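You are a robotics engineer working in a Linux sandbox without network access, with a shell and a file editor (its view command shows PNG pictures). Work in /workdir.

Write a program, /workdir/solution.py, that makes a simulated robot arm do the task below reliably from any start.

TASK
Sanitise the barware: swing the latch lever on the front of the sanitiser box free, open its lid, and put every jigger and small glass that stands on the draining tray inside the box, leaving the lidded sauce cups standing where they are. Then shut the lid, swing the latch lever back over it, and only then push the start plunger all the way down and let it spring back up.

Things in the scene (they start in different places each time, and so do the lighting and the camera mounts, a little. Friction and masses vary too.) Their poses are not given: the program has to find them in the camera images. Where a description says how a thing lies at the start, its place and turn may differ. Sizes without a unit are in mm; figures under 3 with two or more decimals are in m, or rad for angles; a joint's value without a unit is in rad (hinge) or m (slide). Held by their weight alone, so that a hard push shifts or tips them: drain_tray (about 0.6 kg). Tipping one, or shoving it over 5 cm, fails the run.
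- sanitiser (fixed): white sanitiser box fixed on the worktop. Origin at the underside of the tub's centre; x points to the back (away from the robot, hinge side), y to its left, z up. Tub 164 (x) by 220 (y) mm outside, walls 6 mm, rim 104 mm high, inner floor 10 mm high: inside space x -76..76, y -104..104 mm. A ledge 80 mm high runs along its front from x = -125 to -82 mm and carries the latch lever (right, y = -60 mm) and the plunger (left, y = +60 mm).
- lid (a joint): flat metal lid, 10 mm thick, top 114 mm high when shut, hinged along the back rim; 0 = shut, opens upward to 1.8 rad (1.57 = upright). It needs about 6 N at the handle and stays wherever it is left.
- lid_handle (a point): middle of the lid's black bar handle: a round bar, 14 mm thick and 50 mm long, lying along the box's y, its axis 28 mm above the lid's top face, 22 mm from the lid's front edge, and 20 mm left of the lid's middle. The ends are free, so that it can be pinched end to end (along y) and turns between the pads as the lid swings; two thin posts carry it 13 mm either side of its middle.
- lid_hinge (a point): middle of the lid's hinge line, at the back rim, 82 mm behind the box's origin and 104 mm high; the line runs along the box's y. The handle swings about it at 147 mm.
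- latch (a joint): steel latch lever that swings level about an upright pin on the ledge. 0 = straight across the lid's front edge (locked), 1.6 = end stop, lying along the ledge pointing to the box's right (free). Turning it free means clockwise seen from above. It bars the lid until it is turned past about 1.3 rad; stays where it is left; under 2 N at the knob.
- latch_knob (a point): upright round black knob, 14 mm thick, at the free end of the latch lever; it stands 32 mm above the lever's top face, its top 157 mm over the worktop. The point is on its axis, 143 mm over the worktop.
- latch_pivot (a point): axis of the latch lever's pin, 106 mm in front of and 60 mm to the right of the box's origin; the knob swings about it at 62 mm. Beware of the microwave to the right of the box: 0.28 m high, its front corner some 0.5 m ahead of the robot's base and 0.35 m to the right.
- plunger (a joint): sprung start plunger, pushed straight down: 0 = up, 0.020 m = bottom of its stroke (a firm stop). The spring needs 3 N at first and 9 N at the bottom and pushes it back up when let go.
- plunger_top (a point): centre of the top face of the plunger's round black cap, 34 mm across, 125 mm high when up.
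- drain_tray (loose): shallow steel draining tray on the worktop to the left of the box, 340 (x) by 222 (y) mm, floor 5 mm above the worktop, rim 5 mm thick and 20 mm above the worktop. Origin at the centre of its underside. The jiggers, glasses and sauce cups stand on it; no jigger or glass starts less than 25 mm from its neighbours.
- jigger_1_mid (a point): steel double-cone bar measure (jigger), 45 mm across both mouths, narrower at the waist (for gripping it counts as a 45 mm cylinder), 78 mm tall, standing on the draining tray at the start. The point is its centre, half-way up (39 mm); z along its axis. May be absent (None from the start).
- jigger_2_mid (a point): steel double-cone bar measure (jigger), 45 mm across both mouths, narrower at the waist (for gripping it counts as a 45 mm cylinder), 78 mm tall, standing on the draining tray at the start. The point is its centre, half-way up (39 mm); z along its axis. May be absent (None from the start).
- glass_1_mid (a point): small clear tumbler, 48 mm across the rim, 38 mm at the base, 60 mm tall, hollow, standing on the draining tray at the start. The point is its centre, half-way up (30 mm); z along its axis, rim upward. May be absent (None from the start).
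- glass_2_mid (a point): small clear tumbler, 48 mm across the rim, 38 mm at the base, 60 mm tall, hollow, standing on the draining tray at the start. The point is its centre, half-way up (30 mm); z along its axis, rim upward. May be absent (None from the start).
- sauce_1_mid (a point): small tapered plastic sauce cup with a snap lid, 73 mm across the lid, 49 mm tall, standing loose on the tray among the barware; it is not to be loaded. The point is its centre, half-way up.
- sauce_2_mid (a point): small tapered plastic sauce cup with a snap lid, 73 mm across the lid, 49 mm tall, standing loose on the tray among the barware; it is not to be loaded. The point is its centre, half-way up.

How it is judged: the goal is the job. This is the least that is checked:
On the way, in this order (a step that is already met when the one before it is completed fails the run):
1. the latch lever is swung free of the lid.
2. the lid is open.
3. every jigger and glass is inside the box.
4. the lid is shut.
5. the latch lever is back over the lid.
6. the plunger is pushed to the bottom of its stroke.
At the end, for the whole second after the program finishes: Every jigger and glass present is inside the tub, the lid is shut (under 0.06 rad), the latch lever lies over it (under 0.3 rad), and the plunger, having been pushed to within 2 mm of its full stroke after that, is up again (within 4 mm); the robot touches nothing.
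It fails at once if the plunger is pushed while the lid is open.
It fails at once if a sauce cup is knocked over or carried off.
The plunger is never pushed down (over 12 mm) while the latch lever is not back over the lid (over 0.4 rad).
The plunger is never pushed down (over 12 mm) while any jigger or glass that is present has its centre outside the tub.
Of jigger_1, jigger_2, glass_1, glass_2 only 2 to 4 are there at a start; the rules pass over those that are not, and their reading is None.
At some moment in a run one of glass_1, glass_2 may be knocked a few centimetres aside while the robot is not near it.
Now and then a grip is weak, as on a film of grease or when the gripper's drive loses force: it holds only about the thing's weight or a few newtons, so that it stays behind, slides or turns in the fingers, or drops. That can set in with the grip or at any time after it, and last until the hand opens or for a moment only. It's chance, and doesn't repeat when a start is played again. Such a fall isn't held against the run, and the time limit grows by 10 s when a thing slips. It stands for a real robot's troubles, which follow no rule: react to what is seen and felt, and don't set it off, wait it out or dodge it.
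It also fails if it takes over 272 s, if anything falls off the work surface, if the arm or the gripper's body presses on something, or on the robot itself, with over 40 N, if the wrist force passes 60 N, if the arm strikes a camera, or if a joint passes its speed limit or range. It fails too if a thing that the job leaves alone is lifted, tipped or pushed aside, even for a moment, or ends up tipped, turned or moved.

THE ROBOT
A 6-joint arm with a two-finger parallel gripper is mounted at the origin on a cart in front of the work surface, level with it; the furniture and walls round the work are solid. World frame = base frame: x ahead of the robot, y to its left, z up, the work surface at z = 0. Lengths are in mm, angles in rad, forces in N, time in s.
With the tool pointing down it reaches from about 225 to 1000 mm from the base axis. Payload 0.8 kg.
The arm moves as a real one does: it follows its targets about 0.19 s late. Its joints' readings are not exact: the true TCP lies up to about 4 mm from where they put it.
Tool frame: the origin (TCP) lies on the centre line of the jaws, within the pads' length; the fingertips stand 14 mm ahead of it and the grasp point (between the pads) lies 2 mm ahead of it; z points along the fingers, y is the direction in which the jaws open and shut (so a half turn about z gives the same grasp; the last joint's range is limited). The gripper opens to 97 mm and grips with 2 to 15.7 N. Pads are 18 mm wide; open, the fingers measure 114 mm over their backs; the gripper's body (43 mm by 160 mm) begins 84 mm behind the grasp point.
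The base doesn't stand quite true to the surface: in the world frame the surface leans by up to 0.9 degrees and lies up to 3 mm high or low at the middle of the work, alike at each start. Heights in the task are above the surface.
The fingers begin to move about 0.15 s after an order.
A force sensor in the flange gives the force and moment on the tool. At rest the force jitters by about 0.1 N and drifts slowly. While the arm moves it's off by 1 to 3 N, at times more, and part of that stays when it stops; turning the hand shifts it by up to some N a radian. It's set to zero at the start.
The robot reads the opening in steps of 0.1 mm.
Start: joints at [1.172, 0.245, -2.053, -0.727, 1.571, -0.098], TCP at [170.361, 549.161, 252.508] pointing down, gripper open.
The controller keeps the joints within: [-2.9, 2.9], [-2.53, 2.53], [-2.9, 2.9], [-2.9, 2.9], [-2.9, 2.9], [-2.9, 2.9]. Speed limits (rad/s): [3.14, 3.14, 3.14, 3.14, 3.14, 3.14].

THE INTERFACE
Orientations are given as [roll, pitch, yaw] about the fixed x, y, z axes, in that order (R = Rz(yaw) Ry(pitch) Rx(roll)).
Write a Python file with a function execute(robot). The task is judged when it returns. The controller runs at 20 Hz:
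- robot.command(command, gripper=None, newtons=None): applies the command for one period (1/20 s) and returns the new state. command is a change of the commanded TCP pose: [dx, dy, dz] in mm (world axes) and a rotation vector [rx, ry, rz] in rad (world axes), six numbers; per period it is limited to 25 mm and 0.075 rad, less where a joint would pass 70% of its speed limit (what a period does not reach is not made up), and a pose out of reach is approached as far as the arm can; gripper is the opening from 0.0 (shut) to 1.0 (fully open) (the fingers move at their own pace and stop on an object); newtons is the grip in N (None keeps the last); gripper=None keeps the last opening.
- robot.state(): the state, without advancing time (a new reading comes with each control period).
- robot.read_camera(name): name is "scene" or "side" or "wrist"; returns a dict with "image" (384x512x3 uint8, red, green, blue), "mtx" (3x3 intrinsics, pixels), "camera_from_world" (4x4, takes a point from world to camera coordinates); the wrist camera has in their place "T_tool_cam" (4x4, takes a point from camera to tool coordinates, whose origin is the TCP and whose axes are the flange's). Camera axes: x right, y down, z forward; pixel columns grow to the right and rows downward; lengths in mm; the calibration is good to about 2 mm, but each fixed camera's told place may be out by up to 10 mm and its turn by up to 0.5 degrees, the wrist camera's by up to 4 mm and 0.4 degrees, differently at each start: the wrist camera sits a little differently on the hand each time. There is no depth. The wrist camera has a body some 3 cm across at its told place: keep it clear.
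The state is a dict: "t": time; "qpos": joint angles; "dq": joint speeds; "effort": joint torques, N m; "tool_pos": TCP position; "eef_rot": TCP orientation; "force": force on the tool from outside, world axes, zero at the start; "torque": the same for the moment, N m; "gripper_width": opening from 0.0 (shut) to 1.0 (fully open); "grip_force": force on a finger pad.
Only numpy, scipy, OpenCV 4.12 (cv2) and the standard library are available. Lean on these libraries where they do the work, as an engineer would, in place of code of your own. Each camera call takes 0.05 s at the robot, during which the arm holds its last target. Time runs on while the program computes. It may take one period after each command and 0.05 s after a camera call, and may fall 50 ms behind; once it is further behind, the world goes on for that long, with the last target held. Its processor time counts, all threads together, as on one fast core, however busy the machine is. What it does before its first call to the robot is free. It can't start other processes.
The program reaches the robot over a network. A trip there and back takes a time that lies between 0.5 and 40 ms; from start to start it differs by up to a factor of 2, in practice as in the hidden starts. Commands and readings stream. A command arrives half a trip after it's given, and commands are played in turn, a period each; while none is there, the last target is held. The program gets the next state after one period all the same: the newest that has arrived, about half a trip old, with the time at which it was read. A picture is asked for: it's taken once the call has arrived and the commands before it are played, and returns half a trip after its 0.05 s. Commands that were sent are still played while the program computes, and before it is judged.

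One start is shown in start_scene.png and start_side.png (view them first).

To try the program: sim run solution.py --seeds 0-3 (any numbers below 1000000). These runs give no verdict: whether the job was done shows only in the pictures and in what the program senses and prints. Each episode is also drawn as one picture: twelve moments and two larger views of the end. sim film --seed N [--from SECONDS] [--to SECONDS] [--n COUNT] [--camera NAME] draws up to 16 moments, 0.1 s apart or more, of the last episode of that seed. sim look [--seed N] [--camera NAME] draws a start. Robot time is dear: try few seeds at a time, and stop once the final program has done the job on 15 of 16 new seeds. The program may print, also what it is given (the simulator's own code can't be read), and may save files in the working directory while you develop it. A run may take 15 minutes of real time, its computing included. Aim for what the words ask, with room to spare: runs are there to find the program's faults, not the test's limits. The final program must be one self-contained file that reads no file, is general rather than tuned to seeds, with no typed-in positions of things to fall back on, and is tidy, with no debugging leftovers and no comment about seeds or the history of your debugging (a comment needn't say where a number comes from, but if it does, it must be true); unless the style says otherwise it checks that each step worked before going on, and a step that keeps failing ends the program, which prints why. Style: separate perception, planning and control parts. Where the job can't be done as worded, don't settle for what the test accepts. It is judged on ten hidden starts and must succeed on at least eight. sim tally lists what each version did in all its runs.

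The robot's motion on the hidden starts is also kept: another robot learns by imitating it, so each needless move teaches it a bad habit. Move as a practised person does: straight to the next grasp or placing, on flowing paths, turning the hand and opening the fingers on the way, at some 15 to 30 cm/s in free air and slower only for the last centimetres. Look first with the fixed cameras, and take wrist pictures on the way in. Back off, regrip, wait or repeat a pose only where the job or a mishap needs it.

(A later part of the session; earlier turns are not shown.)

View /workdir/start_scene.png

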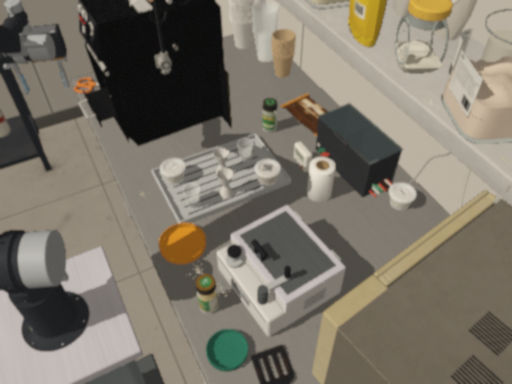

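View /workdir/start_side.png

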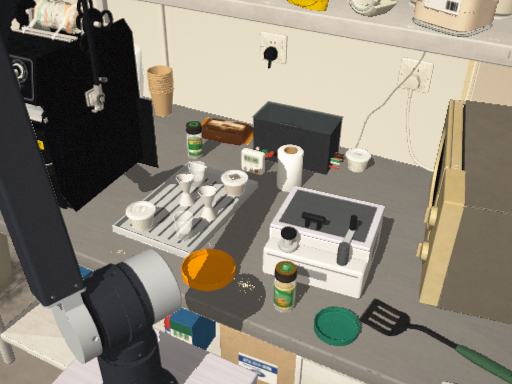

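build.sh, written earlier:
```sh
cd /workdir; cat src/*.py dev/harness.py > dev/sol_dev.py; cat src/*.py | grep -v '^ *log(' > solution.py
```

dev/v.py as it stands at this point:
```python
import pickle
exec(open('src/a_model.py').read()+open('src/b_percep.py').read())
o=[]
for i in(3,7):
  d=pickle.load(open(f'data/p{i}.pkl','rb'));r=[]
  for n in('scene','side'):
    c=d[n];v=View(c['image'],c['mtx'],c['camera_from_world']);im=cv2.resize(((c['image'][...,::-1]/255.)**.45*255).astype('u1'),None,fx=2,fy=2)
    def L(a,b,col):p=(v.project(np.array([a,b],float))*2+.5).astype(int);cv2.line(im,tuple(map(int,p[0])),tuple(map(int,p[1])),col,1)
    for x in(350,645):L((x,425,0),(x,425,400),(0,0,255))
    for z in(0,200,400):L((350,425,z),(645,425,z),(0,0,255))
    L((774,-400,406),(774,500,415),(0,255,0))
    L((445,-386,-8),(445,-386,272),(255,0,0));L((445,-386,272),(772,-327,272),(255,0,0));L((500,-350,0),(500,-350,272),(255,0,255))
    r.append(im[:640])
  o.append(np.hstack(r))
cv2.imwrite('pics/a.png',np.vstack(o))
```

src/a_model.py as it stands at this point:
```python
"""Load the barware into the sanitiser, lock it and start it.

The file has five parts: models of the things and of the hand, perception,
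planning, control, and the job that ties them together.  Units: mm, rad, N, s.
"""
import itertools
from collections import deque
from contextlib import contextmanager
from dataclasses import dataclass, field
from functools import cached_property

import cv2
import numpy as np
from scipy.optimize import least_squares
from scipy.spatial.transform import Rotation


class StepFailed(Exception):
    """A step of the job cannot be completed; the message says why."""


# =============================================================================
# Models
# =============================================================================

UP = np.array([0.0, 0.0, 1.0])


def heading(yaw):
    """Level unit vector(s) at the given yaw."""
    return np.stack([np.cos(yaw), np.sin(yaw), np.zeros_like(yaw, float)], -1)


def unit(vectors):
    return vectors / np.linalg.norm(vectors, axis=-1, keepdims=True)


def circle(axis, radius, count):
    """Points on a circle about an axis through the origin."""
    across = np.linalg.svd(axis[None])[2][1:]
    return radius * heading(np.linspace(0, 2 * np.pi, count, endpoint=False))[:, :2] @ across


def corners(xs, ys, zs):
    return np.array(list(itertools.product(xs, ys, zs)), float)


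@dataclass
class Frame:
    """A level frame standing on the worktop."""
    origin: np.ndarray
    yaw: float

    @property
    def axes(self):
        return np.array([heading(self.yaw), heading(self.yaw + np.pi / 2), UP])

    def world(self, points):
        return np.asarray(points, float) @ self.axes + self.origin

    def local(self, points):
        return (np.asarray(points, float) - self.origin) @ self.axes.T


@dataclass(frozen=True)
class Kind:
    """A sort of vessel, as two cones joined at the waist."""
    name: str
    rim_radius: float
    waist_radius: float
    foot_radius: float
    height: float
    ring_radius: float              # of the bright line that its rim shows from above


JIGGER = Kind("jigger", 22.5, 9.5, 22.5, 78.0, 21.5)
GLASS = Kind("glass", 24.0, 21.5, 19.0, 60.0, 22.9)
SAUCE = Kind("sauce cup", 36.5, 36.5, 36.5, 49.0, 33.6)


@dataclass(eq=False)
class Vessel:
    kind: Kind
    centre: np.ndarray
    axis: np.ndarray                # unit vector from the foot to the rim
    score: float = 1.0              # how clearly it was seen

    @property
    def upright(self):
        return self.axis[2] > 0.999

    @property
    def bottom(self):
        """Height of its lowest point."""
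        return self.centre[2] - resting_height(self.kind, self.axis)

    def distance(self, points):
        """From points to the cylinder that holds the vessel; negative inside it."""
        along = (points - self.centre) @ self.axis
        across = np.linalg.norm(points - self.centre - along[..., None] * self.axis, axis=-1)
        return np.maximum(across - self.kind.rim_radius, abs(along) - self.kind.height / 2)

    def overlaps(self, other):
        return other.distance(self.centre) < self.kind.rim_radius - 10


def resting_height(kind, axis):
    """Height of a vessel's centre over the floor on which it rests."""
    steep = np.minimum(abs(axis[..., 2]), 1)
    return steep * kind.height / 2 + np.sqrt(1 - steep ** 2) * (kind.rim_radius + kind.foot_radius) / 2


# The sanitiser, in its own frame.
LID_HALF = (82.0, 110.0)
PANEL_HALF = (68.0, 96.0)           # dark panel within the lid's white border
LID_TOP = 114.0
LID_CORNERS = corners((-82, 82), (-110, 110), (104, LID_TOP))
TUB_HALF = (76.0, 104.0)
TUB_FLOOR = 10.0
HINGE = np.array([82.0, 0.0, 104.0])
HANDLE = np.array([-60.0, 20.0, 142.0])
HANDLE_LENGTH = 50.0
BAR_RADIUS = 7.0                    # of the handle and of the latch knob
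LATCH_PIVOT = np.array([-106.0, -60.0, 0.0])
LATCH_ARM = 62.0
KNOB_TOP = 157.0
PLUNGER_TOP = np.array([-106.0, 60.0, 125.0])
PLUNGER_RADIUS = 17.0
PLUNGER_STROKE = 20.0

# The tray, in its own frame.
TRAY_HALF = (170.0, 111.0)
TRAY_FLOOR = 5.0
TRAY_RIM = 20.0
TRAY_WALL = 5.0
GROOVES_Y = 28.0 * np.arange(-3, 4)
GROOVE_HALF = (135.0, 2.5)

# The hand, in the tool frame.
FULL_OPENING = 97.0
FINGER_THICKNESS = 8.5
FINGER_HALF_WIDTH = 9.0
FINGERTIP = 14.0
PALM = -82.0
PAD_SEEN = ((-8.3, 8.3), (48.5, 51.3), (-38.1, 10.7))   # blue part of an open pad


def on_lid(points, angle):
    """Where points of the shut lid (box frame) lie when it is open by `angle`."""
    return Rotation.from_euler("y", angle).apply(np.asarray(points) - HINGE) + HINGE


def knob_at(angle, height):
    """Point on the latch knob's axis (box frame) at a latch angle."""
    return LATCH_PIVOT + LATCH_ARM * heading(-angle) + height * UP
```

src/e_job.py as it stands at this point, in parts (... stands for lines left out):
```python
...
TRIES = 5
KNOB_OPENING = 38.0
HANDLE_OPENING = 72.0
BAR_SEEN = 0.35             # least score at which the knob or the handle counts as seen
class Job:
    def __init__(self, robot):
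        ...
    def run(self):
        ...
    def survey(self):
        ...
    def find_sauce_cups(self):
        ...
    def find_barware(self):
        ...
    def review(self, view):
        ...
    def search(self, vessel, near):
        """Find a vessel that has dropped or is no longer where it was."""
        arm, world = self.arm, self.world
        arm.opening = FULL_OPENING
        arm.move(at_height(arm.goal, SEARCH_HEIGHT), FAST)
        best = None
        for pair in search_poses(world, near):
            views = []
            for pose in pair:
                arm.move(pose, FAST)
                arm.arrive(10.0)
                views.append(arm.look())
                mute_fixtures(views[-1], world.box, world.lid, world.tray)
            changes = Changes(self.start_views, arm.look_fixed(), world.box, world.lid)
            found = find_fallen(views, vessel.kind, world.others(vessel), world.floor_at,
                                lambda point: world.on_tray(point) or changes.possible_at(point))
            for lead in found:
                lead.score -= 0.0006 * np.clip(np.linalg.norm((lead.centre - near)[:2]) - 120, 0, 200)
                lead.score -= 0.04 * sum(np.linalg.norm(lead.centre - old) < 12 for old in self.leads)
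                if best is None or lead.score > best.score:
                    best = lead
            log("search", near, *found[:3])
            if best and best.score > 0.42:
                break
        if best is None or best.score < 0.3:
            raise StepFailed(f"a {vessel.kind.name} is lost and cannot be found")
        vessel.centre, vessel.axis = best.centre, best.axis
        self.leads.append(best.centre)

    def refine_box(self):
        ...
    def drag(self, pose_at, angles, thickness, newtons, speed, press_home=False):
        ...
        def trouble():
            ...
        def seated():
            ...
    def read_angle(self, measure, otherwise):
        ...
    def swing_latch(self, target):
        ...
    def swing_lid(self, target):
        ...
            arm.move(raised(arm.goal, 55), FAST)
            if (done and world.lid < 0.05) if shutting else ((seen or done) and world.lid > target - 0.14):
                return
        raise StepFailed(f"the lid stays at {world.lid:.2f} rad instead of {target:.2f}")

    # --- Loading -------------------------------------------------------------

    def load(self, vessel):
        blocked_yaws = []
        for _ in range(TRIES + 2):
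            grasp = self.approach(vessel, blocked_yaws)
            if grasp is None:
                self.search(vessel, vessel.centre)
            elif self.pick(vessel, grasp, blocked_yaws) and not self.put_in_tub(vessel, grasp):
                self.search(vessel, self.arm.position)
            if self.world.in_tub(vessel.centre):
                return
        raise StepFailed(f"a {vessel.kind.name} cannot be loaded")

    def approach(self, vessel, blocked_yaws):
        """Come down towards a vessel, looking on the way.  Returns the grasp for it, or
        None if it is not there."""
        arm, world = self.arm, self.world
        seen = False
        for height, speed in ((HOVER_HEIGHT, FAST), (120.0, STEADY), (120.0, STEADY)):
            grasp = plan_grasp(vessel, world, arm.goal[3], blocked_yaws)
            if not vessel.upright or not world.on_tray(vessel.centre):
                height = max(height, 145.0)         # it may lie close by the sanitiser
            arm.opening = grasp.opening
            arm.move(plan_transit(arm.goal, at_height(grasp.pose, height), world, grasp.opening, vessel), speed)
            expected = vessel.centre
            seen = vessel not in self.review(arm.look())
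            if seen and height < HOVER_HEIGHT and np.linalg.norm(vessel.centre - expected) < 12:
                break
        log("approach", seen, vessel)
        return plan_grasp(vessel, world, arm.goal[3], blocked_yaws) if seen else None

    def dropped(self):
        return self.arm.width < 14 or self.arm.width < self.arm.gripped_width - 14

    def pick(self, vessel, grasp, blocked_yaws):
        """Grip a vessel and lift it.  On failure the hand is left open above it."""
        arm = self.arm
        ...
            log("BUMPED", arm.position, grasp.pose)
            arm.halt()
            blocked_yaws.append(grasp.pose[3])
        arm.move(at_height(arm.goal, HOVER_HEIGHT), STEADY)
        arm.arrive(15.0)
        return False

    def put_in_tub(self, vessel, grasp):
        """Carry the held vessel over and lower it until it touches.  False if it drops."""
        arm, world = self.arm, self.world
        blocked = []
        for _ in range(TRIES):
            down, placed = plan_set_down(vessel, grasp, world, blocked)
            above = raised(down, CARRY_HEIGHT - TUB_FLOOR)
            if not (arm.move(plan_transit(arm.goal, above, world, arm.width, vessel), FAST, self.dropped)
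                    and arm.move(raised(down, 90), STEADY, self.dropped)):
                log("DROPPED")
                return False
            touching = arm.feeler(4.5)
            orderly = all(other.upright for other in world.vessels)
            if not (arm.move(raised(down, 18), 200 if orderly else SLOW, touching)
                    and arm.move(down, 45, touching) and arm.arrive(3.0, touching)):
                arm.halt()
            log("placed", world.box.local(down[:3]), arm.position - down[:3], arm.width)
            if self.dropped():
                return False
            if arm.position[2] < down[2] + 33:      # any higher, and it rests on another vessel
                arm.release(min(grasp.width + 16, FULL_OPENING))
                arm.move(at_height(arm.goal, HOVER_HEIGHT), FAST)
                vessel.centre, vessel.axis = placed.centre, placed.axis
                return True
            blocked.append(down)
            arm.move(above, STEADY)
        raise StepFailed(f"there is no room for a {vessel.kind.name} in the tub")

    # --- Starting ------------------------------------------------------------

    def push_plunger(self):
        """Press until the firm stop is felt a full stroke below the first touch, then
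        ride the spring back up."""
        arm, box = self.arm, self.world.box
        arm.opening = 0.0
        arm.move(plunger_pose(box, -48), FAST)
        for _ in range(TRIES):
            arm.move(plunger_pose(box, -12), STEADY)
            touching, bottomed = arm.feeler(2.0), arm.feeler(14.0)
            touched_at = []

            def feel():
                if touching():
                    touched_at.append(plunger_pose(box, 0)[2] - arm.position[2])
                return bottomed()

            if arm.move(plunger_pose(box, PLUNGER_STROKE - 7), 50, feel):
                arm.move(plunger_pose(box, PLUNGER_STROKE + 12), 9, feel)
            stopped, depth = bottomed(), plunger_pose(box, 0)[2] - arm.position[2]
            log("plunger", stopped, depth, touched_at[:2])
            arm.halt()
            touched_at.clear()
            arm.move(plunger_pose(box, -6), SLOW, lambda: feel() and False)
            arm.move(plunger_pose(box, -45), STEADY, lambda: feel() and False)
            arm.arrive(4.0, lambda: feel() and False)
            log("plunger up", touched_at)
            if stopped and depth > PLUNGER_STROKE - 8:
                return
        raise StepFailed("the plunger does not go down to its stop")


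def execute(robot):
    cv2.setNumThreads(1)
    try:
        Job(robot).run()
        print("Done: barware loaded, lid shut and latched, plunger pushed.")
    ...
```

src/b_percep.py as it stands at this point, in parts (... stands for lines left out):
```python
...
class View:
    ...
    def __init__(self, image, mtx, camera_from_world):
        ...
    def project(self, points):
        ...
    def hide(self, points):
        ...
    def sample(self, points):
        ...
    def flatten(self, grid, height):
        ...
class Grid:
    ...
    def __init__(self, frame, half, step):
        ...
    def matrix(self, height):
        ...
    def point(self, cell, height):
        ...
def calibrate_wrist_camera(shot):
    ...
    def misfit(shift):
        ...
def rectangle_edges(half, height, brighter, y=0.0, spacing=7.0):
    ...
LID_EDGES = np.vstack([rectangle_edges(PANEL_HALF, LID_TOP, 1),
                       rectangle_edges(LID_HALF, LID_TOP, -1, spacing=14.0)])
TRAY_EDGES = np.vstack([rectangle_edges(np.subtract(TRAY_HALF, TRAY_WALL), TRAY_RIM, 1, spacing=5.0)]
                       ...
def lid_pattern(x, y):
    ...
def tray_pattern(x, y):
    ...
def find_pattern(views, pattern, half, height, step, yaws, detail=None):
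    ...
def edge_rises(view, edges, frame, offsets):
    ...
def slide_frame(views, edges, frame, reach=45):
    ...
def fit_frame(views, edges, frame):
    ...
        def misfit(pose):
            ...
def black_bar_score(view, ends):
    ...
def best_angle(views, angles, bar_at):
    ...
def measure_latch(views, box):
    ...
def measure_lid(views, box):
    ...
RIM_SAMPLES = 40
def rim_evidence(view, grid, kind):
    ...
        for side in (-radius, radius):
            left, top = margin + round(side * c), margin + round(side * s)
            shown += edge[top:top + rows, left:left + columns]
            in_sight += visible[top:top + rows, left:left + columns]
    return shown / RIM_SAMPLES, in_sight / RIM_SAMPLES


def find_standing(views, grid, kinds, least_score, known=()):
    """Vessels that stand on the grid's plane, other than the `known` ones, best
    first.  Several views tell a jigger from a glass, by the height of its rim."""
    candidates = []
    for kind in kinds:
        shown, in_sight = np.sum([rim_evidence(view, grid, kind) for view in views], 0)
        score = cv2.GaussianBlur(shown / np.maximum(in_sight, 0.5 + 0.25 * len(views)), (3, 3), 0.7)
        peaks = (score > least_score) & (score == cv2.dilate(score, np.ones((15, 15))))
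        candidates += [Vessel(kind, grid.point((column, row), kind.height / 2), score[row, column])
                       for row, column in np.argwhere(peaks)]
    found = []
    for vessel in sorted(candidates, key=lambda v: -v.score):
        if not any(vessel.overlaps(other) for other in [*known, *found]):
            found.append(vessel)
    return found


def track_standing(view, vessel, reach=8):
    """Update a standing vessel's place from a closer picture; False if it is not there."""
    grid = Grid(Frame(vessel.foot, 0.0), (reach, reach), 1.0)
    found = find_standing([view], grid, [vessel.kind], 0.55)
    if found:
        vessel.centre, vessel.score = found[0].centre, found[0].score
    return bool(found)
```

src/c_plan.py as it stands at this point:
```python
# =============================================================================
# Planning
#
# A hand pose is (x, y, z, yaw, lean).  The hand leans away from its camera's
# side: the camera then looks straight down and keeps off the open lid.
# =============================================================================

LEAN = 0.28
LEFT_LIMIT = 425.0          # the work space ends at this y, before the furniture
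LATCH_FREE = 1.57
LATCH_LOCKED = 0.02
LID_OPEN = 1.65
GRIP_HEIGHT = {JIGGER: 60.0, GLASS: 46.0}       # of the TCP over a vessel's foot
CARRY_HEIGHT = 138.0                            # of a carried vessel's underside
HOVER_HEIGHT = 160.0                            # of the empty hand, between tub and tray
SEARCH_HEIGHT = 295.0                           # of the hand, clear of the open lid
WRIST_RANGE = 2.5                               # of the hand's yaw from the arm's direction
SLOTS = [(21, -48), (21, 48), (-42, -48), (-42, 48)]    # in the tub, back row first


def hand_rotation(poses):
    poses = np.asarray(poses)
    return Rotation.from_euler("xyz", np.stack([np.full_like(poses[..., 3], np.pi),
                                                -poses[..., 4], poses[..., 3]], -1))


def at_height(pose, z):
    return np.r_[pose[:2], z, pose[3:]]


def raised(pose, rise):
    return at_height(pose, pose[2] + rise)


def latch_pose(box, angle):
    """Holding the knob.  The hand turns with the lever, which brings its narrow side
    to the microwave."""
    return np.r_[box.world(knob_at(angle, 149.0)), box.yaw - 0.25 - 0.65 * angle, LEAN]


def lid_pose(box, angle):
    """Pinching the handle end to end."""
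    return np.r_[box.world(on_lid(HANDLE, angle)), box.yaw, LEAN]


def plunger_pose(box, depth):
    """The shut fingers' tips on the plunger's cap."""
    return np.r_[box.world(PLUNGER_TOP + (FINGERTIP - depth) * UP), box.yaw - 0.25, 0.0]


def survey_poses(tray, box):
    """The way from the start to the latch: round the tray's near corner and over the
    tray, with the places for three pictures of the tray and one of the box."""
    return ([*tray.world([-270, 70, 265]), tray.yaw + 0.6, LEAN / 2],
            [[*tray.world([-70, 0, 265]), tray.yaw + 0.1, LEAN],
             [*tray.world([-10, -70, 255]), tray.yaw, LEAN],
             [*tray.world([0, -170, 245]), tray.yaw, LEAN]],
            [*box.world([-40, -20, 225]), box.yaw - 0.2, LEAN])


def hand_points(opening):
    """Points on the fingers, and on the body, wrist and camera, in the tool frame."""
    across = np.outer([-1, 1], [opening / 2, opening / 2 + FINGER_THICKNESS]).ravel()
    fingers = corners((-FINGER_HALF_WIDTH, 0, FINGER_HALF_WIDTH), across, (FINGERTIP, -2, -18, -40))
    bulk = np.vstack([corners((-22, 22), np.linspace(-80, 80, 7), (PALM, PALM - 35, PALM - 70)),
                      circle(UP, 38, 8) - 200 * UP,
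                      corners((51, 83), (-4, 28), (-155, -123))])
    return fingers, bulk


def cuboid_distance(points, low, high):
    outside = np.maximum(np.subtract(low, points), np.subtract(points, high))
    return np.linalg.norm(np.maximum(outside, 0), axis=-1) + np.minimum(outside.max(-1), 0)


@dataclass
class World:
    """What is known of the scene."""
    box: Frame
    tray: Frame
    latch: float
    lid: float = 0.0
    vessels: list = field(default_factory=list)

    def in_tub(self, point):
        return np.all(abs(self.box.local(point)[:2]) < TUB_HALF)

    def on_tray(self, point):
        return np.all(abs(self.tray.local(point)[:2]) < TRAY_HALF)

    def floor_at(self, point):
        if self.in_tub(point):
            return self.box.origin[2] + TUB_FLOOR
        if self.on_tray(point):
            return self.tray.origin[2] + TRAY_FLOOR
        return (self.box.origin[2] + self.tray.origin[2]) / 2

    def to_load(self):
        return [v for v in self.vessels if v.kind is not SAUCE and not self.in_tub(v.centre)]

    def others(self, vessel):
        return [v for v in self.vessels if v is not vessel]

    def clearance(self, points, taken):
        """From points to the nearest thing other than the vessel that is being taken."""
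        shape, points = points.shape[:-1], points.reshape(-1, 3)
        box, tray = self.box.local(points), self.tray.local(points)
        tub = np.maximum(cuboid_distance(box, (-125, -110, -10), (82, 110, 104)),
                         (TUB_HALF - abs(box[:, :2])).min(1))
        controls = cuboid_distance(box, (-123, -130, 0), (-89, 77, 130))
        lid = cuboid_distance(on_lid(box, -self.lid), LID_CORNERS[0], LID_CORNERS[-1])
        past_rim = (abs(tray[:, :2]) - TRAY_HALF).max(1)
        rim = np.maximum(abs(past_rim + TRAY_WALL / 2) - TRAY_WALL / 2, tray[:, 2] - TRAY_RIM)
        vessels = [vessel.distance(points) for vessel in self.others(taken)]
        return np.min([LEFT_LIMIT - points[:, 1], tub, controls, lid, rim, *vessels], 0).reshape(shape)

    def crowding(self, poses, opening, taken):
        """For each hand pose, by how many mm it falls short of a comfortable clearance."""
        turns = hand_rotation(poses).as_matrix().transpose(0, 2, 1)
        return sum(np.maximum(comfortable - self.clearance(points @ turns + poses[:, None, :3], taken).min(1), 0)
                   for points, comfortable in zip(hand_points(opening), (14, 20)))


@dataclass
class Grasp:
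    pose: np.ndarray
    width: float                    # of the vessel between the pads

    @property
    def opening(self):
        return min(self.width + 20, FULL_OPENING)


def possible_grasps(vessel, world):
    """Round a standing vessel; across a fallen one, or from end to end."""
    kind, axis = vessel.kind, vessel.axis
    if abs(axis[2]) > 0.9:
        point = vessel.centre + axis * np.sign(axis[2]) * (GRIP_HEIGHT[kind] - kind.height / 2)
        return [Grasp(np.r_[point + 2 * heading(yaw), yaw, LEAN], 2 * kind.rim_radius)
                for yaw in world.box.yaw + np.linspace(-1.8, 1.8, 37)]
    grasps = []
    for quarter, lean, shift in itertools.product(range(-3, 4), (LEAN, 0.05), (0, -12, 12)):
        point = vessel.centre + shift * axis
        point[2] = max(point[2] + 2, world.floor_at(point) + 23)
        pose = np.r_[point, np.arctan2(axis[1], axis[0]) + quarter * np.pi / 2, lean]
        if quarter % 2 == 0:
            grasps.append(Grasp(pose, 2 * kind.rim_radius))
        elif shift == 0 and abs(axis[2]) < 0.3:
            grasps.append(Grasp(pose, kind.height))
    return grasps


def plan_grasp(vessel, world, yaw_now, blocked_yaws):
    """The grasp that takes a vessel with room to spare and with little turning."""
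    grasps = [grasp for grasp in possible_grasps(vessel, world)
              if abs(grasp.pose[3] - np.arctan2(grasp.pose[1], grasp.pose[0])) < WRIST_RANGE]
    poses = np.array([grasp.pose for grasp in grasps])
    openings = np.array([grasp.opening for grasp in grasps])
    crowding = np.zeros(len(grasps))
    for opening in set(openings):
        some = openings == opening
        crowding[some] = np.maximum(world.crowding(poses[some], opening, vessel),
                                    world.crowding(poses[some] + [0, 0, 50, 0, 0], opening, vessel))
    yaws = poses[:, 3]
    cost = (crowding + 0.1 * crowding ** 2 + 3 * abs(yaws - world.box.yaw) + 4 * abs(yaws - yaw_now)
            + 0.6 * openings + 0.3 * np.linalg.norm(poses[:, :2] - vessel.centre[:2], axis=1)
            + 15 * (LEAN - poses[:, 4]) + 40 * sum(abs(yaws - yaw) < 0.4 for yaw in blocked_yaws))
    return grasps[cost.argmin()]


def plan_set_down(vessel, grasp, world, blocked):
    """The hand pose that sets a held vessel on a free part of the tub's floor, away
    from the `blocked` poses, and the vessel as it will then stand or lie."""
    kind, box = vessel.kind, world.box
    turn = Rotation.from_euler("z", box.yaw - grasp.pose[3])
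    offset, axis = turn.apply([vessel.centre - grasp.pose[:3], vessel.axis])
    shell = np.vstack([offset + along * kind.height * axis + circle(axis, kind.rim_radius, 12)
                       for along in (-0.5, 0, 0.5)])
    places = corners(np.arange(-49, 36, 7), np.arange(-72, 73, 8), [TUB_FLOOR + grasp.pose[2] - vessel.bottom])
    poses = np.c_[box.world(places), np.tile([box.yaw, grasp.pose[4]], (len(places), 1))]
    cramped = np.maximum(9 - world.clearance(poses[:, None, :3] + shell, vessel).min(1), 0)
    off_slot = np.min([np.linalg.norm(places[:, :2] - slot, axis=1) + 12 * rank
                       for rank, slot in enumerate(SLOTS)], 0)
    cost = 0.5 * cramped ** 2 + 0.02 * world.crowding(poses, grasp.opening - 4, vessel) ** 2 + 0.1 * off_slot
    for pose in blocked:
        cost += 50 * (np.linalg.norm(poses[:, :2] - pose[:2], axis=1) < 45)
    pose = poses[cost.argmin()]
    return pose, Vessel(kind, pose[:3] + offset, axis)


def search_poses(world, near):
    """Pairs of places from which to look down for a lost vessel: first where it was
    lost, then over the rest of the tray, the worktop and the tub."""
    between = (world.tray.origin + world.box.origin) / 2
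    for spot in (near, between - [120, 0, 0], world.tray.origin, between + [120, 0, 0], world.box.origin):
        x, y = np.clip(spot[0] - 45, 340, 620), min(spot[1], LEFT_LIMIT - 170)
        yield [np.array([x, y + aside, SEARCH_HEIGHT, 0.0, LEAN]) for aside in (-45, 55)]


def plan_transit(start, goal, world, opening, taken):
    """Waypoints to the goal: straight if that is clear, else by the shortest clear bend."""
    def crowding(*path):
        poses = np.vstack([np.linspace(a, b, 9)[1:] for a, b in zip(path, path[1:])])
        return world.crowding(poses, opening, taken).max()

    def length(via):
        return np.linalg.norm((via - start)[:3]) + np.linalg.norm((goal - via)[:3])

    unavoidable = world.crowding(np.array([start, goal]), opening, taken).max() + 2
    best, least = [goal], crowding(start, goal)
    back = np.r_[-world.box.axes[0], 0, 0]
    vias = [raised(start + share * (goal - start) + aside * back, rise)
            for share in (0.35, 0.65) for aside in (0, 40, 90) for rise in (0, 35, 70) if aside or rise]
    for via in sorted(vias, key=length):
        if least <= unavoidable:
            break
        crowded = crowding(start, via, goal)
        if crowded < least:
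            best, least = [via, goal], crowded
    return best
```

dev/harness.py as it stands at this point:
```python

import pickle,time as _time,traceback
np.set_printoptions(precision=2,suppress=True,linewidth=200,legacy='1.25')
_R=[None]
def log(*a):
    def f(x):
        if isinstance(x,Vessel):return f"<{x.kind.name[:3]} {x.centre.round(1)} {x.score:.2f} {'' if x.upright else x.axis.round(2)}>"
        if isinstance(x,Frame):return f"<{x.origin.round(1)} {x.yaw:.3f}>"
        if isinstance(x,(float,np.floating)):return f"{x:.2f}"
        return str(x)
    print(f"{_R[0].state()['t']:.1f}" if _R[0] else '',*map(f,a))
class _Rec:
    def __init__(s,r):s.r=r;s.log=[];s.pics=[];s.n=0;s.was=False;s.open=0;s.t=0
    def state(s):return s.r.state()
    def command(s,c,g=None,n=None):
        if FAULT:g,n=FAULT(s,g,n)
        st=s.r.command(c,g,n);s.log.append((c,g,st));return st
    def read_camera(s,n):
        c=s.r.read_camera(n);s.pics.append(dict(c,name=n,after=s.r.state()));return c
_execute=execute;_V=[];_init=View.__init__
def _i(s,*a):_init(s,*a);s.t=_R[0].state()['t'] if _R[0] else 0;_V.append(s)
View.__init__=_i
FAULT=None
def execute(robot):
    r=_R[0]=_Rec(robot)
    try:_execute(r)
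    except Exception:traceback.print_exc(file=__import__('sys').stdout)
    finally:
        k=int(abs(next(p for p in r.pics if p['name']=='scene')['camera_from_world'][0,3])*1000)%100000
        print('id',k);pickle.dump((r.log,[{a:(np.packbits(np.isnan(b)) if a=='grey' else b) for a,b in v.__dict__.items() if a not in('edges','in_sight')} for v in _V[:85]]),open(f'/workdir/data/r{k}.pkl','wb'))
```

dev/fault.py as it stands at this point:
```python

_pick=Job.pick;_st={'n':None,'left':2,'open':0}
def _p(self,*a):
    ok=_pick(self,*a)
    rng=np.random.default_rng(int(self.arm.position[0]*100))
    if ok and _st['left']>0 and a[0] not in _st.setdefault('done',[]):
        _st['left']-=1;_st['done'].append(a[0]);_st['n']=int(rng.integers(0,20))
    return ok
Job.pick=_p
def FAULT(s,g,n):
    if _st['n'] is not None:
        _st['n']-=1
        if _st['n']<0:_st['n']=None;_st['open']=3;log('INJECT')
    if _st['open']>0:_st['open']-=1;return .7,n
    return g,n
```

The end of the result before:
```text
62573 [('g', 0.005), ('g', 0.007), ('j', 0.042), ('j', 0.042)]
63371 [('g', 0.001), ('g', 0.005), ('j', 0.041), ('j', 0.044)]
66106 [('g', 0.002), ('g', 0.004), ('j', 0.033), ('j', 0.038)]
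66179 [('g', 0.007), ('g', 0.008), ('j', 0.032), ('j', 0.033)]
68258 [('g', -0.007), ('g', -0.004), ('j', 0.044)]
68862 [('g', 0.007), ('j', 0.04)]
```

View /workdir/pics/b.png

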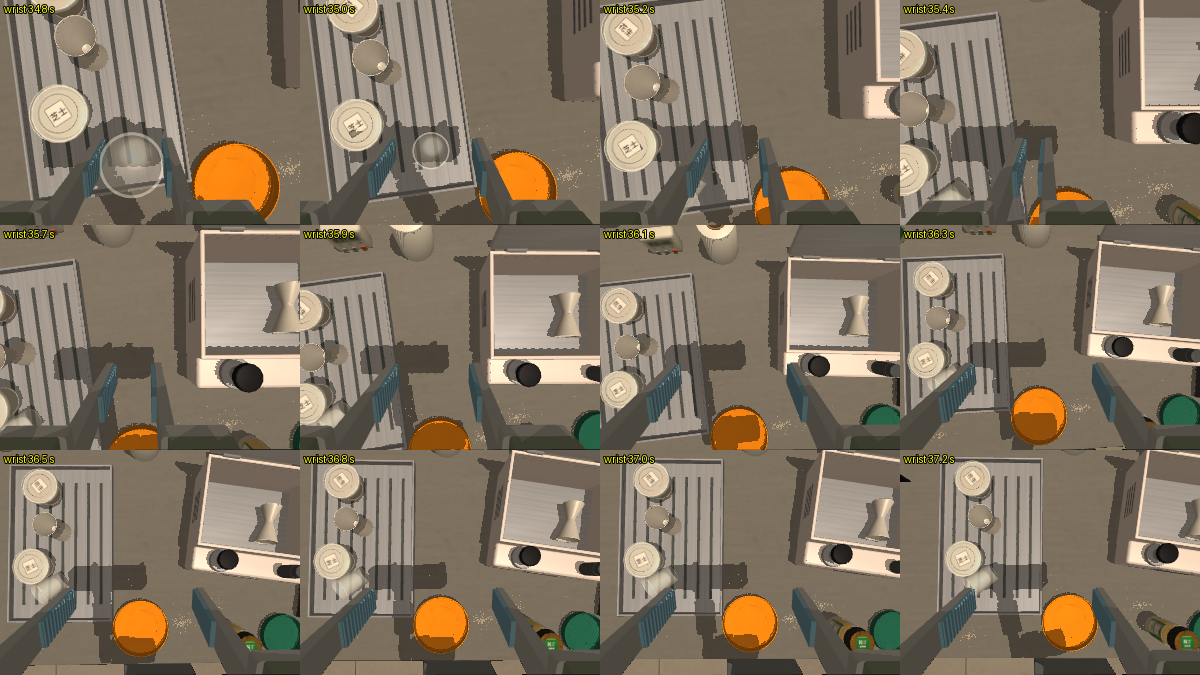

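```bash
cd /workdir; python3 - <<'E'
s=open('src/a_model.py').read()
s=s.replace("< self.kind.rim_radius - 10","< (12 if self.upright else 4)")
open('src/a_model.py','w').write(s)

s=open('src/b_percep.py').read()
s=s.replace("last.tolist(), 0.2, 7)","last.tolist(), 0.3, 5)")
i=s.index("def colourless");j=s.index("def find_fallen");s=s[:i]+s[j:]
s=s.replace('''        plausible = (rough for rough in distinct(candidates, known) if colourless(view, rough.centre))
        for rough in itertools.islice(plausible, 6):''','''        for rough in distinct(candidates, known)[:10]:''').replace("    return distinct(fits, known)","    return distinct([fit for fit in fits if possible_at(fit.centre)], known)")
s=s.replace('''"""Blank out the sanitiser's ledge and lid, and play down the straight edges of tub
    and tray, so that none of them is taken for a vessel's outline."""
''','''"""Blank out coloured and black things and the sanitiser's ledge and lid, and play down
    the straight edges of tub and tray, so that none of them is taken for a vessel."""
    white = np.median(view.image[::8, ::8], (0, 1))
    colours = cv2.blur(view.image, (5, 5)) * (white.mean() / white)
    foreign = (np.ptp(colours, axis=2) > 0.3 * colours.max(2) + 4) | (colours.max(2) < 24)
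    view.grey[cv2.dilate(np.uint8(foreign), np.ones((5, 5))) > 0] = np.nan
''').replace("mute_fixtures","mute_surroundings")
i=s.index("def find_standing");j=s.index("def find_on_tray")
s=s[:i]+'''def warmth(views, points):
    """How much redder than blue the pictures are at world points."""
    colours = np.vstack([cv2.remap(view.image, np.float32(view.project(points[None])), None, cv2.INTER_LINEAR)
                         [np.isfinite(view.sample(points[None]))] for view in views])
    red, _, blue = colours.sum(0, float)
    return (red - blue) / (red + blue + 1)


def find_standing(views, grid, kind, least_score):
    """Places where a vessel of this kind stands on the grid's plane."""
    score = ring_scores(views, grid, kind.ring_radius, kind.height)
    peaks = (score > least_score) & (score == cv2.dilate(score, np.ones((15, 15))))
    return [Vessel(kind, grid.point((column, row), kind.height / 2), UP, score[row, column])
            for row, column in np.argwhere(peaks)]


def find_on_tray(views, tray, kinds, least_score, known=()):
    """Vessels that stand on the tray, other than the known ones; best first.  A jigger is
    told from a glass by the height of its rim and by being warmer in tint than the tray."""
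    floor = Frame(tray.world(TRAY_FLOOR * UP), tray.yaw)
    grid = Grid(floor, np.subtract(TRAY_HALF, 18), 1.25)
    candidates = [vessel for kind in kinds for vessel in find_standing(views, grid, kind, least_score)]
    if JIGGER in kinds:
        patch = corners(np.linspace(-1, 1, 13), np.linspace(-1, 1, 13), [0])
        neutral = warmth(views, floor.world(patch * [150, 95, 0]))
        for jigger in (vessel for vessel in candidates if vessel.kind is JIGGER):
            tint = warmth(views, jigger.centre + JIGGER.height / 2 * UP + 12 * patch) - neutral
            jigger.score += np.clip(8 * (tint - 0.02), -0.12, 0.12)
    return distinct(candidates, known)


'''+s[s.index("def distinct("):]
s=s.replace("found = find_standing([view], grid, [vessel.kind], 0.55)","found = distinct(find_standing([view], grid, vessel.kind, 0.55), ())")
open('src/b_percep.py','w').write(s)

s=open('src/c_plan.py').read()
s=s.replace('''    def to_load(''','''    def within_reach(self, point):
        """Whether a point lies on the open stretch of worktop round tray and sanitiser."""
        return abs(self.tray.local(point)[0] + 15) < TRAY_HALF[0] + 45 and RIGHT_LIMIT < point[1] < LEFT_LIMIT

    def could_rest(self, vessel):
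        """A vessel that neither stands nor lies needs something to lean on."""
        if not 0.4 < abs(vessel.axis[2]) < 1:
            return True
        top = vessel.centre + np.sign(vessel.axis[2]) * vessel.axis * vessel.kind.height / 2
        return self.clearance(top + circle(vessel.axis, vessel.kind.rim_radius, 12), vessel).min() < 10

    def to_load(''').replace("LEFT_LIMIT = 425.0          # the work space ends at this y, before the furniture","LEFT_LIMIT, RIGHT_LIMIT = 425.0, -330.0     # the work space ends at these y, before the furniture")
s=s.replace('''    for spot in (near, between - [120, 0, 0], world.tray.origin, between + [120, 0, 0], world.box.origin):
        x, y = np.clip(spot[0] - 45, 340, 620)''','''    rest = [between - [120, 0, 0], world.tray.origin, between + [120, 0, 0], world.box.origin]
    for spot in [near, *sorted(rest, key=lambda spot: np.linalg.norm(spot - near))]:
        x, y = np.clip(spot[0] - 60, 340, 580)''').replace("min(spot[1], LEFT_LIMIT - 170)","np.clip(spot[1], RIGHT_LIMIT + 150, LEFT_LIMIT - 170)").replace("[LEFT_LIMIT - points[:, 1], tub","[LEFT_LIMIT - points[:, 1], points[:, 1] - RIGHT_LIMIT, tub")
open('src/c_plan.py','w').write(s)

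s=open('src/e_job.py').read()
s=s.replace("mute_fixtures","mute_surroundings").replace("lambda point: world.on_tray(point) or changes.possible_at(point))","lambda at: world.within_reach(at) and (world.on_tray(at) or changes.possible_at(at)))")
s=s.replace("                lead.score -= 0.04 * sum(np.linalg.norm(lead.centre - old) < 12 for old in self.leads)\n","                lead.score -= 0.06 * sum(np.linalg.norm(lead.centre - old) < 20 for old in self.leads)\n                lead.score -= 0 if world.could_rest(lead, vessel) else 0.15\n").replace("best.score > 0.42","best.score > enough").replace("for pair in search_poses(world, near):","for pair, enough in zip(search_poses(world, near), (0.43, 0.4, 0.38, 0.36, 0.3)):")
s=s.replace('''            log("search", near''','''            log(dump(views, changes, world, vessel, near))
            log("search", near''')
i=s.index("    def load(");j=s.index("    def approach")
s=s[:i]+'''    def load(self, vessel):
        """Get one vessel into the tub, finding it again if it slips or is not where it was."""
        arm = self.arm
        blocked_yaws = []
        for _ in range(TRIES + 2):
            grasp = self.approach(vessel, blocked_yaws)
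            if grasp is None:
                self.search(vessel, vessel.centre)
            elif not self.reach(vessel, grasp):
                blocked_yaws.append(grasp.pose[3])
                self.back_off(grasp)
            elif not self.take_hold(grasp):
                self.back_off(grasp)
                self.search(vessel, vessel.centre)
            elif not arm.move(raised(grasp.pose, CARRY_HEIGHT - 8 - vessel.bottom), FAST, self.dropped):
                log("LOST at lift")
                self.back_off(grasp)
            elif not self.put_in_tub(vessel, grasp):
                way = (arm.position - vessel.centre) * [1, 1, 0]
                self.search(vessel, arm.position - way * 60 / max(np.linalg.norm(way), 60))
            if self.world.in_tub(vessel.centre):
                return
        raise StepFailed(f"a {vessel.kind.name} cannot be loaded")

'''+s[j:]
i=s.index("    def dropped(");j=s.index("    def put_in_tub")
s=s[:i]+'''    def reach(self, vessel, grasp):
        """Lower the open fingers round a vessel.  False if they meet something."""
        arm = self.arm
        arm.opening = grasp.opening
        if abs(grasp.pose[3] - arm.goal[3]) > 0.25:
            arm.move(at_height(grasp.pose, arm.goal[2]), STEADY)
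        arm.move(at_height(grasp.pose, 100), STEADY)
        arm.arrive(7.0, axes=2)
        bumped = arm.feeler(7.0)
        fast, slow = (STEADY, 100) if vessel.upright else (100, 50)
        if (arm.move(raised(grasp.pose, 15), fast, bumped) and arm.move(grasp.pose, slow, bumped)
                and arm.arrive(8.0, bumped)):
            return True
        log("BUMPED", arm.position, grasp.pose)
        arm.halt()
        return False

    def take_hold(self, grasp):
        """Shut the fingers.  False if nothing of the vessel's size is between them."""
        self.arm.grip(14.0)
        log("held", self.arm.width, grasp.pose)
        return 14 < self.arm.width < grasp.width + 8

    def dropped(self):
        return self.arm.width < self.arm.gripped_width - 13

    def back_off(self, grasp):
        self.arm.release(grasp.opening)
        self.arm.move(at_height(self.arm.goal, HOVER_HEIGHT), STEADY)

'''+s[j:]
s=s.replace('''            if not (arm.move(raised(down, 18), 200 if orderly else SLOW, touching)
                    and arm.move(down, 45, touching) and arm.arrive(3.0, touching)):
                arm.halt()
''','''            self.lower(down)
''').replace('''            touching = arm.feeler(4.5)
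            orderly = all(other.upright for other in world.vessels)
''','').replace('''    # --- Starting''','''    def lower(self, down):
        """Lower the held vessel until it touches, with care if others may have rolled."""
        arm = self.arm
        touching = arm.feeler(4.5)
        speed = 200 if all(vessel.upright for vessel in self.world.vessels) else SLOW

        def over():
            return touching() or self.dropped()

        if not (arm.move(raised(down, 18), speed, over) and arm.move(down, 45, over) and arm.arrive(3.0, over)):
            arm.halt()

    # --- Starting''')
i=s.index("    def push_plunger");j=s.index("def execute")
s=s[:i]+'''    def push_plunger(self):
        """Press until the firm stop is felt, then ride the spring back up."""
        arm, box = self.arm, self.world.box

        def depth():
            return plunger_pose(box, 0)[2] - arm.position[2]

        arm.opening = 0.0
        arm.move(plunger_pose(box, -48), FAST)
        arm.move(plunger_pose(box, -12), STEADY)
        touching, bottomed = arm.feeler(2.0), arm.feeler(14.0)
        for _ in range(TRIES):
            if arm.move(plunger_pose(box, PLUNGER_STROKE - 7), 50, bottomed):
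                arm.move(plunger_pose(box, PLUNGER_STROKE + 12), 9, bottomed)
            bottom = depth()
            pushed = bottomed() and bottom > PLUNGER_STROKE - 8
            arm.halt()
            arm.move(plunger_pose(box, -45), 90, lambda: not touching())
            followed = bottom - depth() > PLUNGER_STROKE / 2
            log("plunger", pushed, bottom, depth())
            if pushed:
                break
        arm.move(plunger_pose(box, -45), STEADY)
        arm.arrive(4.0)
        if not pushed:
            raise StepFailed("the plunger does not go down to its stop")
        if not followed:
            raise StepFailed("the plunger did not spring back up")


'''+s[j:]
open('src/e_job.py','w').write(s)
s=open('src/c_plan.py').read().replace("def could_rest(self, vessel):","def could_rest(self, vessel, lost):").replace("12), vessel).min() < 10","12), lost).min() < 10");open('src/c_plan.py','w').write(s)
s=open('dev/harness.py').read()
s=s.replace("def log(*a):\n","""_S=[]
def dump(views,changes,w,v,near):
    f=lambda x:(x.kind.name,x.centre,x.axis)
    _S.append((len(_V)-4,(w.box.origin,w.box.yaw),(w.tray.origin,w.tray.yaw),w.lid,[f(x) for x in w.others(v)],f(v),near))
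def log(*a):
    if a[0] is None:return
""").replace("        print('id',k);","        if _S:pickle.dump(_S,open(f'/workdir/data/q{k}.pkl','wb'))\n        print('id',k);")
open('dev/harness.py','w').write(s)
E
sh dev/build.sh; sim run dev/drops.py --seeds 10,12,14,15 | grep -vE 'measure_l|drag True'
```

```text
seed 10: stopped at 0.00 s: the program stopped with an error, or used up its computing time (0.0 s)
  peaks (forces smoothed over 0.04 s; joint_speed as a share of its limit): {'wrist_N': 0.0, 'joint_speed': 0.0}
  printed:
    Traceback (most recent call last):
      File "/workdir/dev/drops.py", line 1426, in <module>
        _pick=Job.pick;_st={'n':None,'left':2,'open':0}
              ^^^^^^^^
    AttributeError: type object 'Job' has no attribute 'pick'
seed 12: stopped at 0.00 s: the program stopped with an error, or used up its computing time (0.0 s)
  peaks (forces smoothed over 0.04 s; joint_speed as a share of its limit): {'wrist_N': 0.0, 'joint_speed': 0.0}
  printed:
    Traceback (most recent call last):
      File "/workdir/dev/drops.py", line 1426, in <module>
        _pick=Job.pick;_st={'n':None,'left':2,'open':0}
              ^^^^^^^^
    AttributeError: type object 'Job' has no attribute 'pick'
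seed 14: stopped at 0.00 s: the program stopped with an error, or used up its computing time (0.0 s)
  peaks (forces smoothed over 0.04 s; joint_speed as a share of its limit): {'wrist_N': 0.0, 'joint_speed': 0.0}
  printed:
    Traceback (most recent call last):
      File "/workdir/dev/drops.py", line 1426, in <module>
        _pick=Job.pick;_st={'n':None,'left':2,'open':0}
              ^^^^^^^^
    AttributeError: type object 'Job' has no attribute 'pick'
seed 15: stopped at 0.00 s: the program stopped with an error, or used up its computing time (0.0 s)
  peaks (forces smoothed over 0.04 s; joint_speed as a share of its limit): {'wrist_N': 0.0, 'joint_speed': 0.0}
  printed:
    Traceback (most recent call last):
      File "/workdir/dev/drops.py", line 1426, in <module>
        _pick=Job.pick;_st={'n':None,'left':2,'open':0}
              ^^^^^^^^
    AttributeError: type object 'Job' has no attribute 'pick'
4 run
```

```bash
cd /workdir; wc -l src/*; grep -hE '^(def|class) ' src/* | cut -d'(' -f1 | sort | uniq -d
python3 - <<'E'
s=open('dev/fault.py').read()
s=s.replace("Job.pick","Job.put_in_tub").replace("    ok=_pick(self,*a)\n","").replace("if ok and","if").replace("return ok","return _pick(self,*a)")
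open('dev/fault.py','w').write(s)
E
sh dev/build.sh; sim run dev/drops.py --seeds 10,12,14,15 | grep -vE 'measure_l|drag True'
```

```text
  157 src/a_model.py
  494 src/b_percep.py
  234 src/c_plan.py
  146 src/d_ctrl.py
  357 src/e_job.py
 1388 total
seed 10: ran (68.98 s, 2.36 s of it while the program computed)
  peaks (forces smoothed over 0.04 s; joint_speed as a share of its limit): {'wrist_N': 29.65, 'joint_speed': 0.47}
  printed:
    4.1 tray 0.61 <[521.5 231.8   2.7] -0.004> 0.80 box 0.83 <[ 571.3 -165.7   -5.9] -0.147> 0.88 latch 0.15 1.00
    13.1 stock <sau [629.1 257.6  32.2] 0.95 > <sau [469.2 274.5  32.2] 0.92 > <jig [628.7 165.1  46.7] 0.90 > <jig [546.5 232.7  46.7] 0.80 > <gla [420.1 187.   37.7] 0.92 >
    15.1 approach True <jig [630.7 163.1  46.7] 0.79 >
    16.2 held 43.83 [632.7  162.76  67.67  -0.15   0.28]
    16.9 INJECT
    17.5 DROPPED
    20.6 search [624.28  97.45 190.96] <jig [605.1 192.4  28.9] 0.43 [0.77 0.64 0.04]> <jig [453.1 200.3  48. ] 0.26 [-0.5  -0.41  0.76]> <jig [560.1 256.4  33.6] 0.27 [1.   0.05 0.09]>
    23.3 search [624.28  97.45 190.96] <jig [602.7 195.6  28.2] 0.45 [0.81 0.59 0.02]> <jig [605.3 219.5  48.6] 0.35 [-0.37 -0.41  0.83]> <jig [656.9 -28.8  18. ] 0.30 [-0.97  0.26  0.01]>
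    24.2 approach True <jig [604.8 194.5  27.1] 0.46 [0.68 0.73 0.02]>
    26.2 held 43.53 [612.98 203.27  30.67   0.82   0.05]
    30.3 placed [ 28. -48.  37.] [-0.38  0.72  2.54] 43.53
    33.2 approach True <gla [421.1 184.   37.7] 0.91 >
    34.5 held 46.16 [423.04 183.66  53.67  -0.15   0.28]
    35.7 INJECT
    36.3 DROPPED
    39.6 search [527.74   5.48 180.73] <gla [576.9  11.9  19.9] 0.54 [-0.97  0.21 -0.11]> <gla [ 593.4 -267.4   28.4] 0.29 [ 0.98 -0.15  0.09]> <gla [525.  267.8  41.5] 0.29 [ 0.01 -0.58  0.81]>
    40.9 approach True <gla [575.4  10.7  19.5] 0.56 [-0.98  0.19 -0.09]>
    42.8 held 57.63 [575.4   10.75  22.22   1.37   0.28]
    46.5 placed [21.   40.   36.79] [-1.03  0.82  2.27] 57.63
    49.0 approach True <jig [548.5 230.7  46.7] 0.78 >
    50.2 held 44.14 [550.49 230.37  67.67  -0.15   0.28]
    54.0 placed [-42.  48.  70.] [-0.22  0.57  4.96] 44.14
    67.2 plunger True 17.66 -3.88
    Done: barware loaded, lid shut and latched, plunger pushed.
    id 75683
seed 12: ran (87.0 s, 9.36 s of it while the program computed)
  peaks (forces smoothed over 0.04 s; joint_speed as a share of its limit): {'wrist_N': 25.32, 'joint_speed': 0.56}
  printed:
    3.8 tray 0.44 <[522.  231.1   2. ] -0.007> 0.75 box 0.75 <[530.1 -87.1  -5.7] -0.138> 0.86 latch 0.12 1.00
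    12.8 stock <sau [654.9 287.7  31.5] 0.84 > <sau [424.8 276.8  31.5] 0.77 > <jig [647.7 156.4  46. ] 0.81 > <jig [562.1 279.6  46. ] 0.78 > <gla [401.7 187.   37. ] 0.80 > <gla [490.3 205.3  37. ] 0.84 >
    14.6 approach True <jig [648.7 156.4  46. ] 0.81 >
    15.8 held 44.14 [650.72 156.17  67.02  -0.14   0.28]
    16.8 INJECT
    17.5 DROPPED
    20.2 search [596.58  -0.46 208.96] <jig [613.6  58.4  18.5] 0.51 [-0.09  1.   -0.  ]> <jig [578.4 227.2  53. ] 0.17 [ 0.5  -0.06  0.87]> <jig [432.  172.9  51.4] 0.10 [ 0.57 -0.37  0.74]>
    21.6 approach True <jig [618.3  57.4  19.5] 0.54 [-0.1   0.99 -0.  ]>
    23.5 held 42.21 [617.06  69.36  22.11  -1.47   0.28]
    27.1 placed [ 14.  -40.   35.2] [-0.25  0.29  2.69] 42.41
    29.2 new <gla [561.9 214.6  37. ] 0.76 > 72.15
    30.0 approach True <gla [560.9 215.6  37. ] 0.78 >
    31.4 held 45.86 [561.91 213.84  53.02  -1.04   0.28]
    32.2 INJECT
    32.8 DROPPED
    36.1 search [561.49 114.1  177.9 ] <gla [568.  314.2  43.1] 0.44 [-0.16 -0.48  0.86]> <gla [546.  232.9  33.8] 0.40 [-0. -0. -1.]> <gla [543.5 -79.1  49. ] 0.18 [-0.02  0.6   0.8 ]>
    37.5 approach True <gla [562.6 299.6  42.9] 0.46 [-0.08 -0.28  0.96]>
    39.2 held 43.83 [561.1  297.06  58.17   1.66   0.28]
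    43.1 placed [21.  48.  60.3] [-0.89  0.65  4.83] 43.83
    45.4 approach True <gla [401.7 186.   37. ] 0.88 >
    46.6 held 46.06 [403.68 185.67  53.02  -0.14   0.28]
    50.0 placed [-35.  32.  56.] [-1.91  0.87  4.91] 46.06
    52.5 approach False <jig [562.1 279.6  46. ] 0.78 >
    55.9 search [562.12 279.57  46.02] <jig [717.5  78.4  44.4] 0.14 [-0.29  0.37  0.88]> <jig [569.4   0.9  54. ] 0.24 [-0.62  0.13  0.77]> <jig [548.  251.7  42.3] 0.31 >
    58.9 search [562.12 279.57  46.02] <jig [548.1 -15.5  50.1] 0.25 [-0.06  0.5   0.87]> <jig [513.  -76.   30.9] 0.22 [-0.4   0.9   0.17]> <jig [551.4 245.5  43.1] 0.31 >
    62.1 search [562.12 279.57  46.02] <jig [530.8 -31.7  39.6] 0.24 [0.9  0.22 0.37]> <jig [581.4 -84.2  51.9] 0.03 [-0.27 -0.69  0.67]> <jig [538.6 228.1  52.1] 0.15 [ 0.47 -0.33  0.82]>
    65.1 search [562.12 279.57  46.02] <jig [299.4 173.6  26.8] 0.27 [ 0.97  0.06 -0.25]> <jig [551.2  -5.1  32.3] 0.24 [0.08 0.98 0.21]> <jig [529.8 -52.8  28.7] 0.19 [0.67 0.74 0.01]>
    68.3 search [562.12 279.57  46.02] <jig [525.9 -43.   54.1] 0.27 [0.66 0.04 0.75]> <jig [713.1  71.   42.8] 0.09 [-0.29 -0.57  0.77]> <jig [433.1  78.6  41.1] 0.25 [ 0.42 -0.58  0.69]>
    70.0 approach False <jig [548.  251.7  42.3] 0.78 >
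    73.5 search [547.97 251.7   42.32] <jig [719.6  85.2  49. ] 0.23 [-0.44  0.21  0.87]> <jig [550.7 246.8  44.6] 0.28 > <jig [569.7   3.1  57.1] 0.26 [-0.67  0.16  0.73]>
    76.1 search [547.97 251.7   42.32] <jig [710.2  65.   44.4] 0.20 [-0.39  0.52  0.76]> <jig [512.3 -17.3  47.2] 0.25 [-0.37  0.29  0.88]> <jig [554.7   5.4  27. ] 0.24 [0.99 0.14 0.03]>
    79.3 search [547.97 251.7   42.32] <jig [531.  -32.4  36.7] 0.26 [0.92 0.21 0.34]> <jig [ 552.8 -113.9   53.6] 0.08 [-0.77  0.29  0.57]> <jig [580.9 -83.4  52.4] 0.03 [-0.24 -0.69  0.68]>
    82.6 search [547.97 251.7   42.32] <jig [301.4 171.6  31.5] 0.30 [ 0.97  0.01 -0.24]> <jig [549.9  -6.4  30. ] 0.26 [0.09 0.99 0.1 ]> <jig [528.  -54.7  25.9] 0.22 [0.75 0.66 0.02]>
    85.6 search [547.97 251.7   42.32] <jig [713.4  72.8  39.5] 0.10 [-0.27 -0.58  0.77]> <jig [432.   77.1  44.3] 0.26 [ 0.43 -0.57  0.7 ]> <jig [467.2  72.9  40.7] 0.25 [-0.27 -0.47  0.84]>
    Stopped: a jigger is lost and cannot be found.
    id 64920
seed 14: ran (79.33 s, 3.61 s of it while the program computed)
  peaks (forces smoothed over 0.04 s; joint_speed as a share of its limit): {'wrist_N': 30.91, 'joint_speed': 0.39}
  printed:
    3.8 tray 0.31 <[521.6 232.2   3.3] -0.004> 0.75 box 0.85 <[542.4 -92.5  -5.4] 0.136> 0.86 latch 0.18 0.61
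    13.0 stock <sau [525.6 298.5  32.8] 0.90 > <sau [628.1 276.8  32.8] 0.89 > <jig [411.2 208.7  47.3] 0.83 > <gla [512.5 197.3  38.3] 0.89 > <gla [607.6 174.1  38.3] 0.85 > <jig [420.6 283.9  47.3] 0.73 >
    14.6 approach True <gla [609.6 172.1  38.3] 0.86 >
    15.8 held 46.16 [611.58 172.37  54.3    0.13   0.28]
    16.4 INJECT
    17.1 DROPPED
    20.5 search [590.6  122.09 177.97] <gla [650.3 163.5  34.3] 0.54 [-0. -0. -1.]> <gla [698.1   6.7  32.6] 0.28 [-0.39  0.32  0.86]> <gla [576.3 268.6  48.7] 0.27 [-0.11 -0.53  0.84]>
    21.6 approach True <gla [650.1 165.4  34.3] 0.56 [-0. -0. -1.]>
    23.2 held 39.67 [652.08 165.5   50.3    0.03   0.28]
    27.1 placed [ 21. -48.  56.] [-1.62  1.24  2.15] 39.67
    29.6 approach True <gla [513.5 195.3  38.3] 0.85 >
    30.8 held 46.16 [515.44 195.54  54.3    0.13   0.28]
    31.6 INJECT
    32.2 DROPPED
    35.3 search [531.98 102.98 176.69] <gla [662.5  45.6  32.1] 0.28 [-0.45 -0.26  0.85]> <gla [594.2 236.1  30.9] 0.42 [ 0.95 -0.27  0.18]> <gla [319.8 152.8  26.4] 0.37 [ 0.93  0.04 -0.36]>
    37.5 search [531.98 102.98 176.69] <gla [659.8  54.4  34.9] 0.32 [-0.45  0.25  0.86]> <gla [557.1 -95.8  31.3] 0.41 [-0. -0. -1.]> <gla [525.3  16.5  19.4] 0.46 [0.98 0.21 0.04]>
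    39.1 approach False <gla [523.6  13.8  19.2] 0.46 [0.99 0.12 0.04]>
    42.2 search [523.56  13.83  19.18] <gla [593.6 235.6  32. ] 0.44 [ 0.95 -0.28  0.15]> <gla [583.6 273.6  46.3] 0.33 [-0.29 -0.47  0.83]> <gla [542.7  -9.8  25.3] 0.40 [-0.01  1.    0.09]>
    43.6 approach True <gla [591.9 232.3  31.8] 0.53 [ 0.96 -0.23  0.15]>
    45.4 held 57.93 [591.86 232.27  33.8    1.34   0.05]
    49.3 placed [-42.   -40.    37.72] [-0.16  0.66  2.95] 57.93
    52.1 approach True <jig [411.2 205.7  47.3] 0.76 >
    53.4 held 44.03 [412.97 206.74  68.3    0.53   0.28]
    56.9 placed [21. 48. 70.] [-0.22  0.37  4.78] 43.53
    59.3 approach True <jig [422.6 282.9  47.3] 0.74 >
    60.5 held 43.93 [424.57 283.19  68.3    0.13   0.28]
    64.2 placed [-42.  48.  70.] [-0.27  0.67  6.37] 43.93
    77.5 plunger True 16.75 -4.59
    Done: barware loaded, lid shut and latched, plunger pushed.
    id 69056
seed 15: ran (8.9 s, 0.07 s of it while the program computed)
  peaks (forces smoothed over 0.04 s; joint_speed as a share of its limit): {'wrist_N': 11.34, 'joint_speed': 0.34}
  printed:
    3.8 tray 0.54 <[521.3 229.5   0.5] -0.011> 0.68 box 0.73 <[573.7 -83.4  -8.9] -0.199> 0.54 latch 0.15 0.78
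    Stopped: the two sauce cups cannot be told from the barware.
    id 69496
seed 10 drawn, picture: /workdir/pics/film_37_10.png
seed 12 drawn, picture: /workdir/pics/film_37_12.png
seed 14 drawn, picture: /workdir/pics/film_37_14.png
seed 15 drawn, picture: /workdir/pics/film_37_15.png
4 run
```

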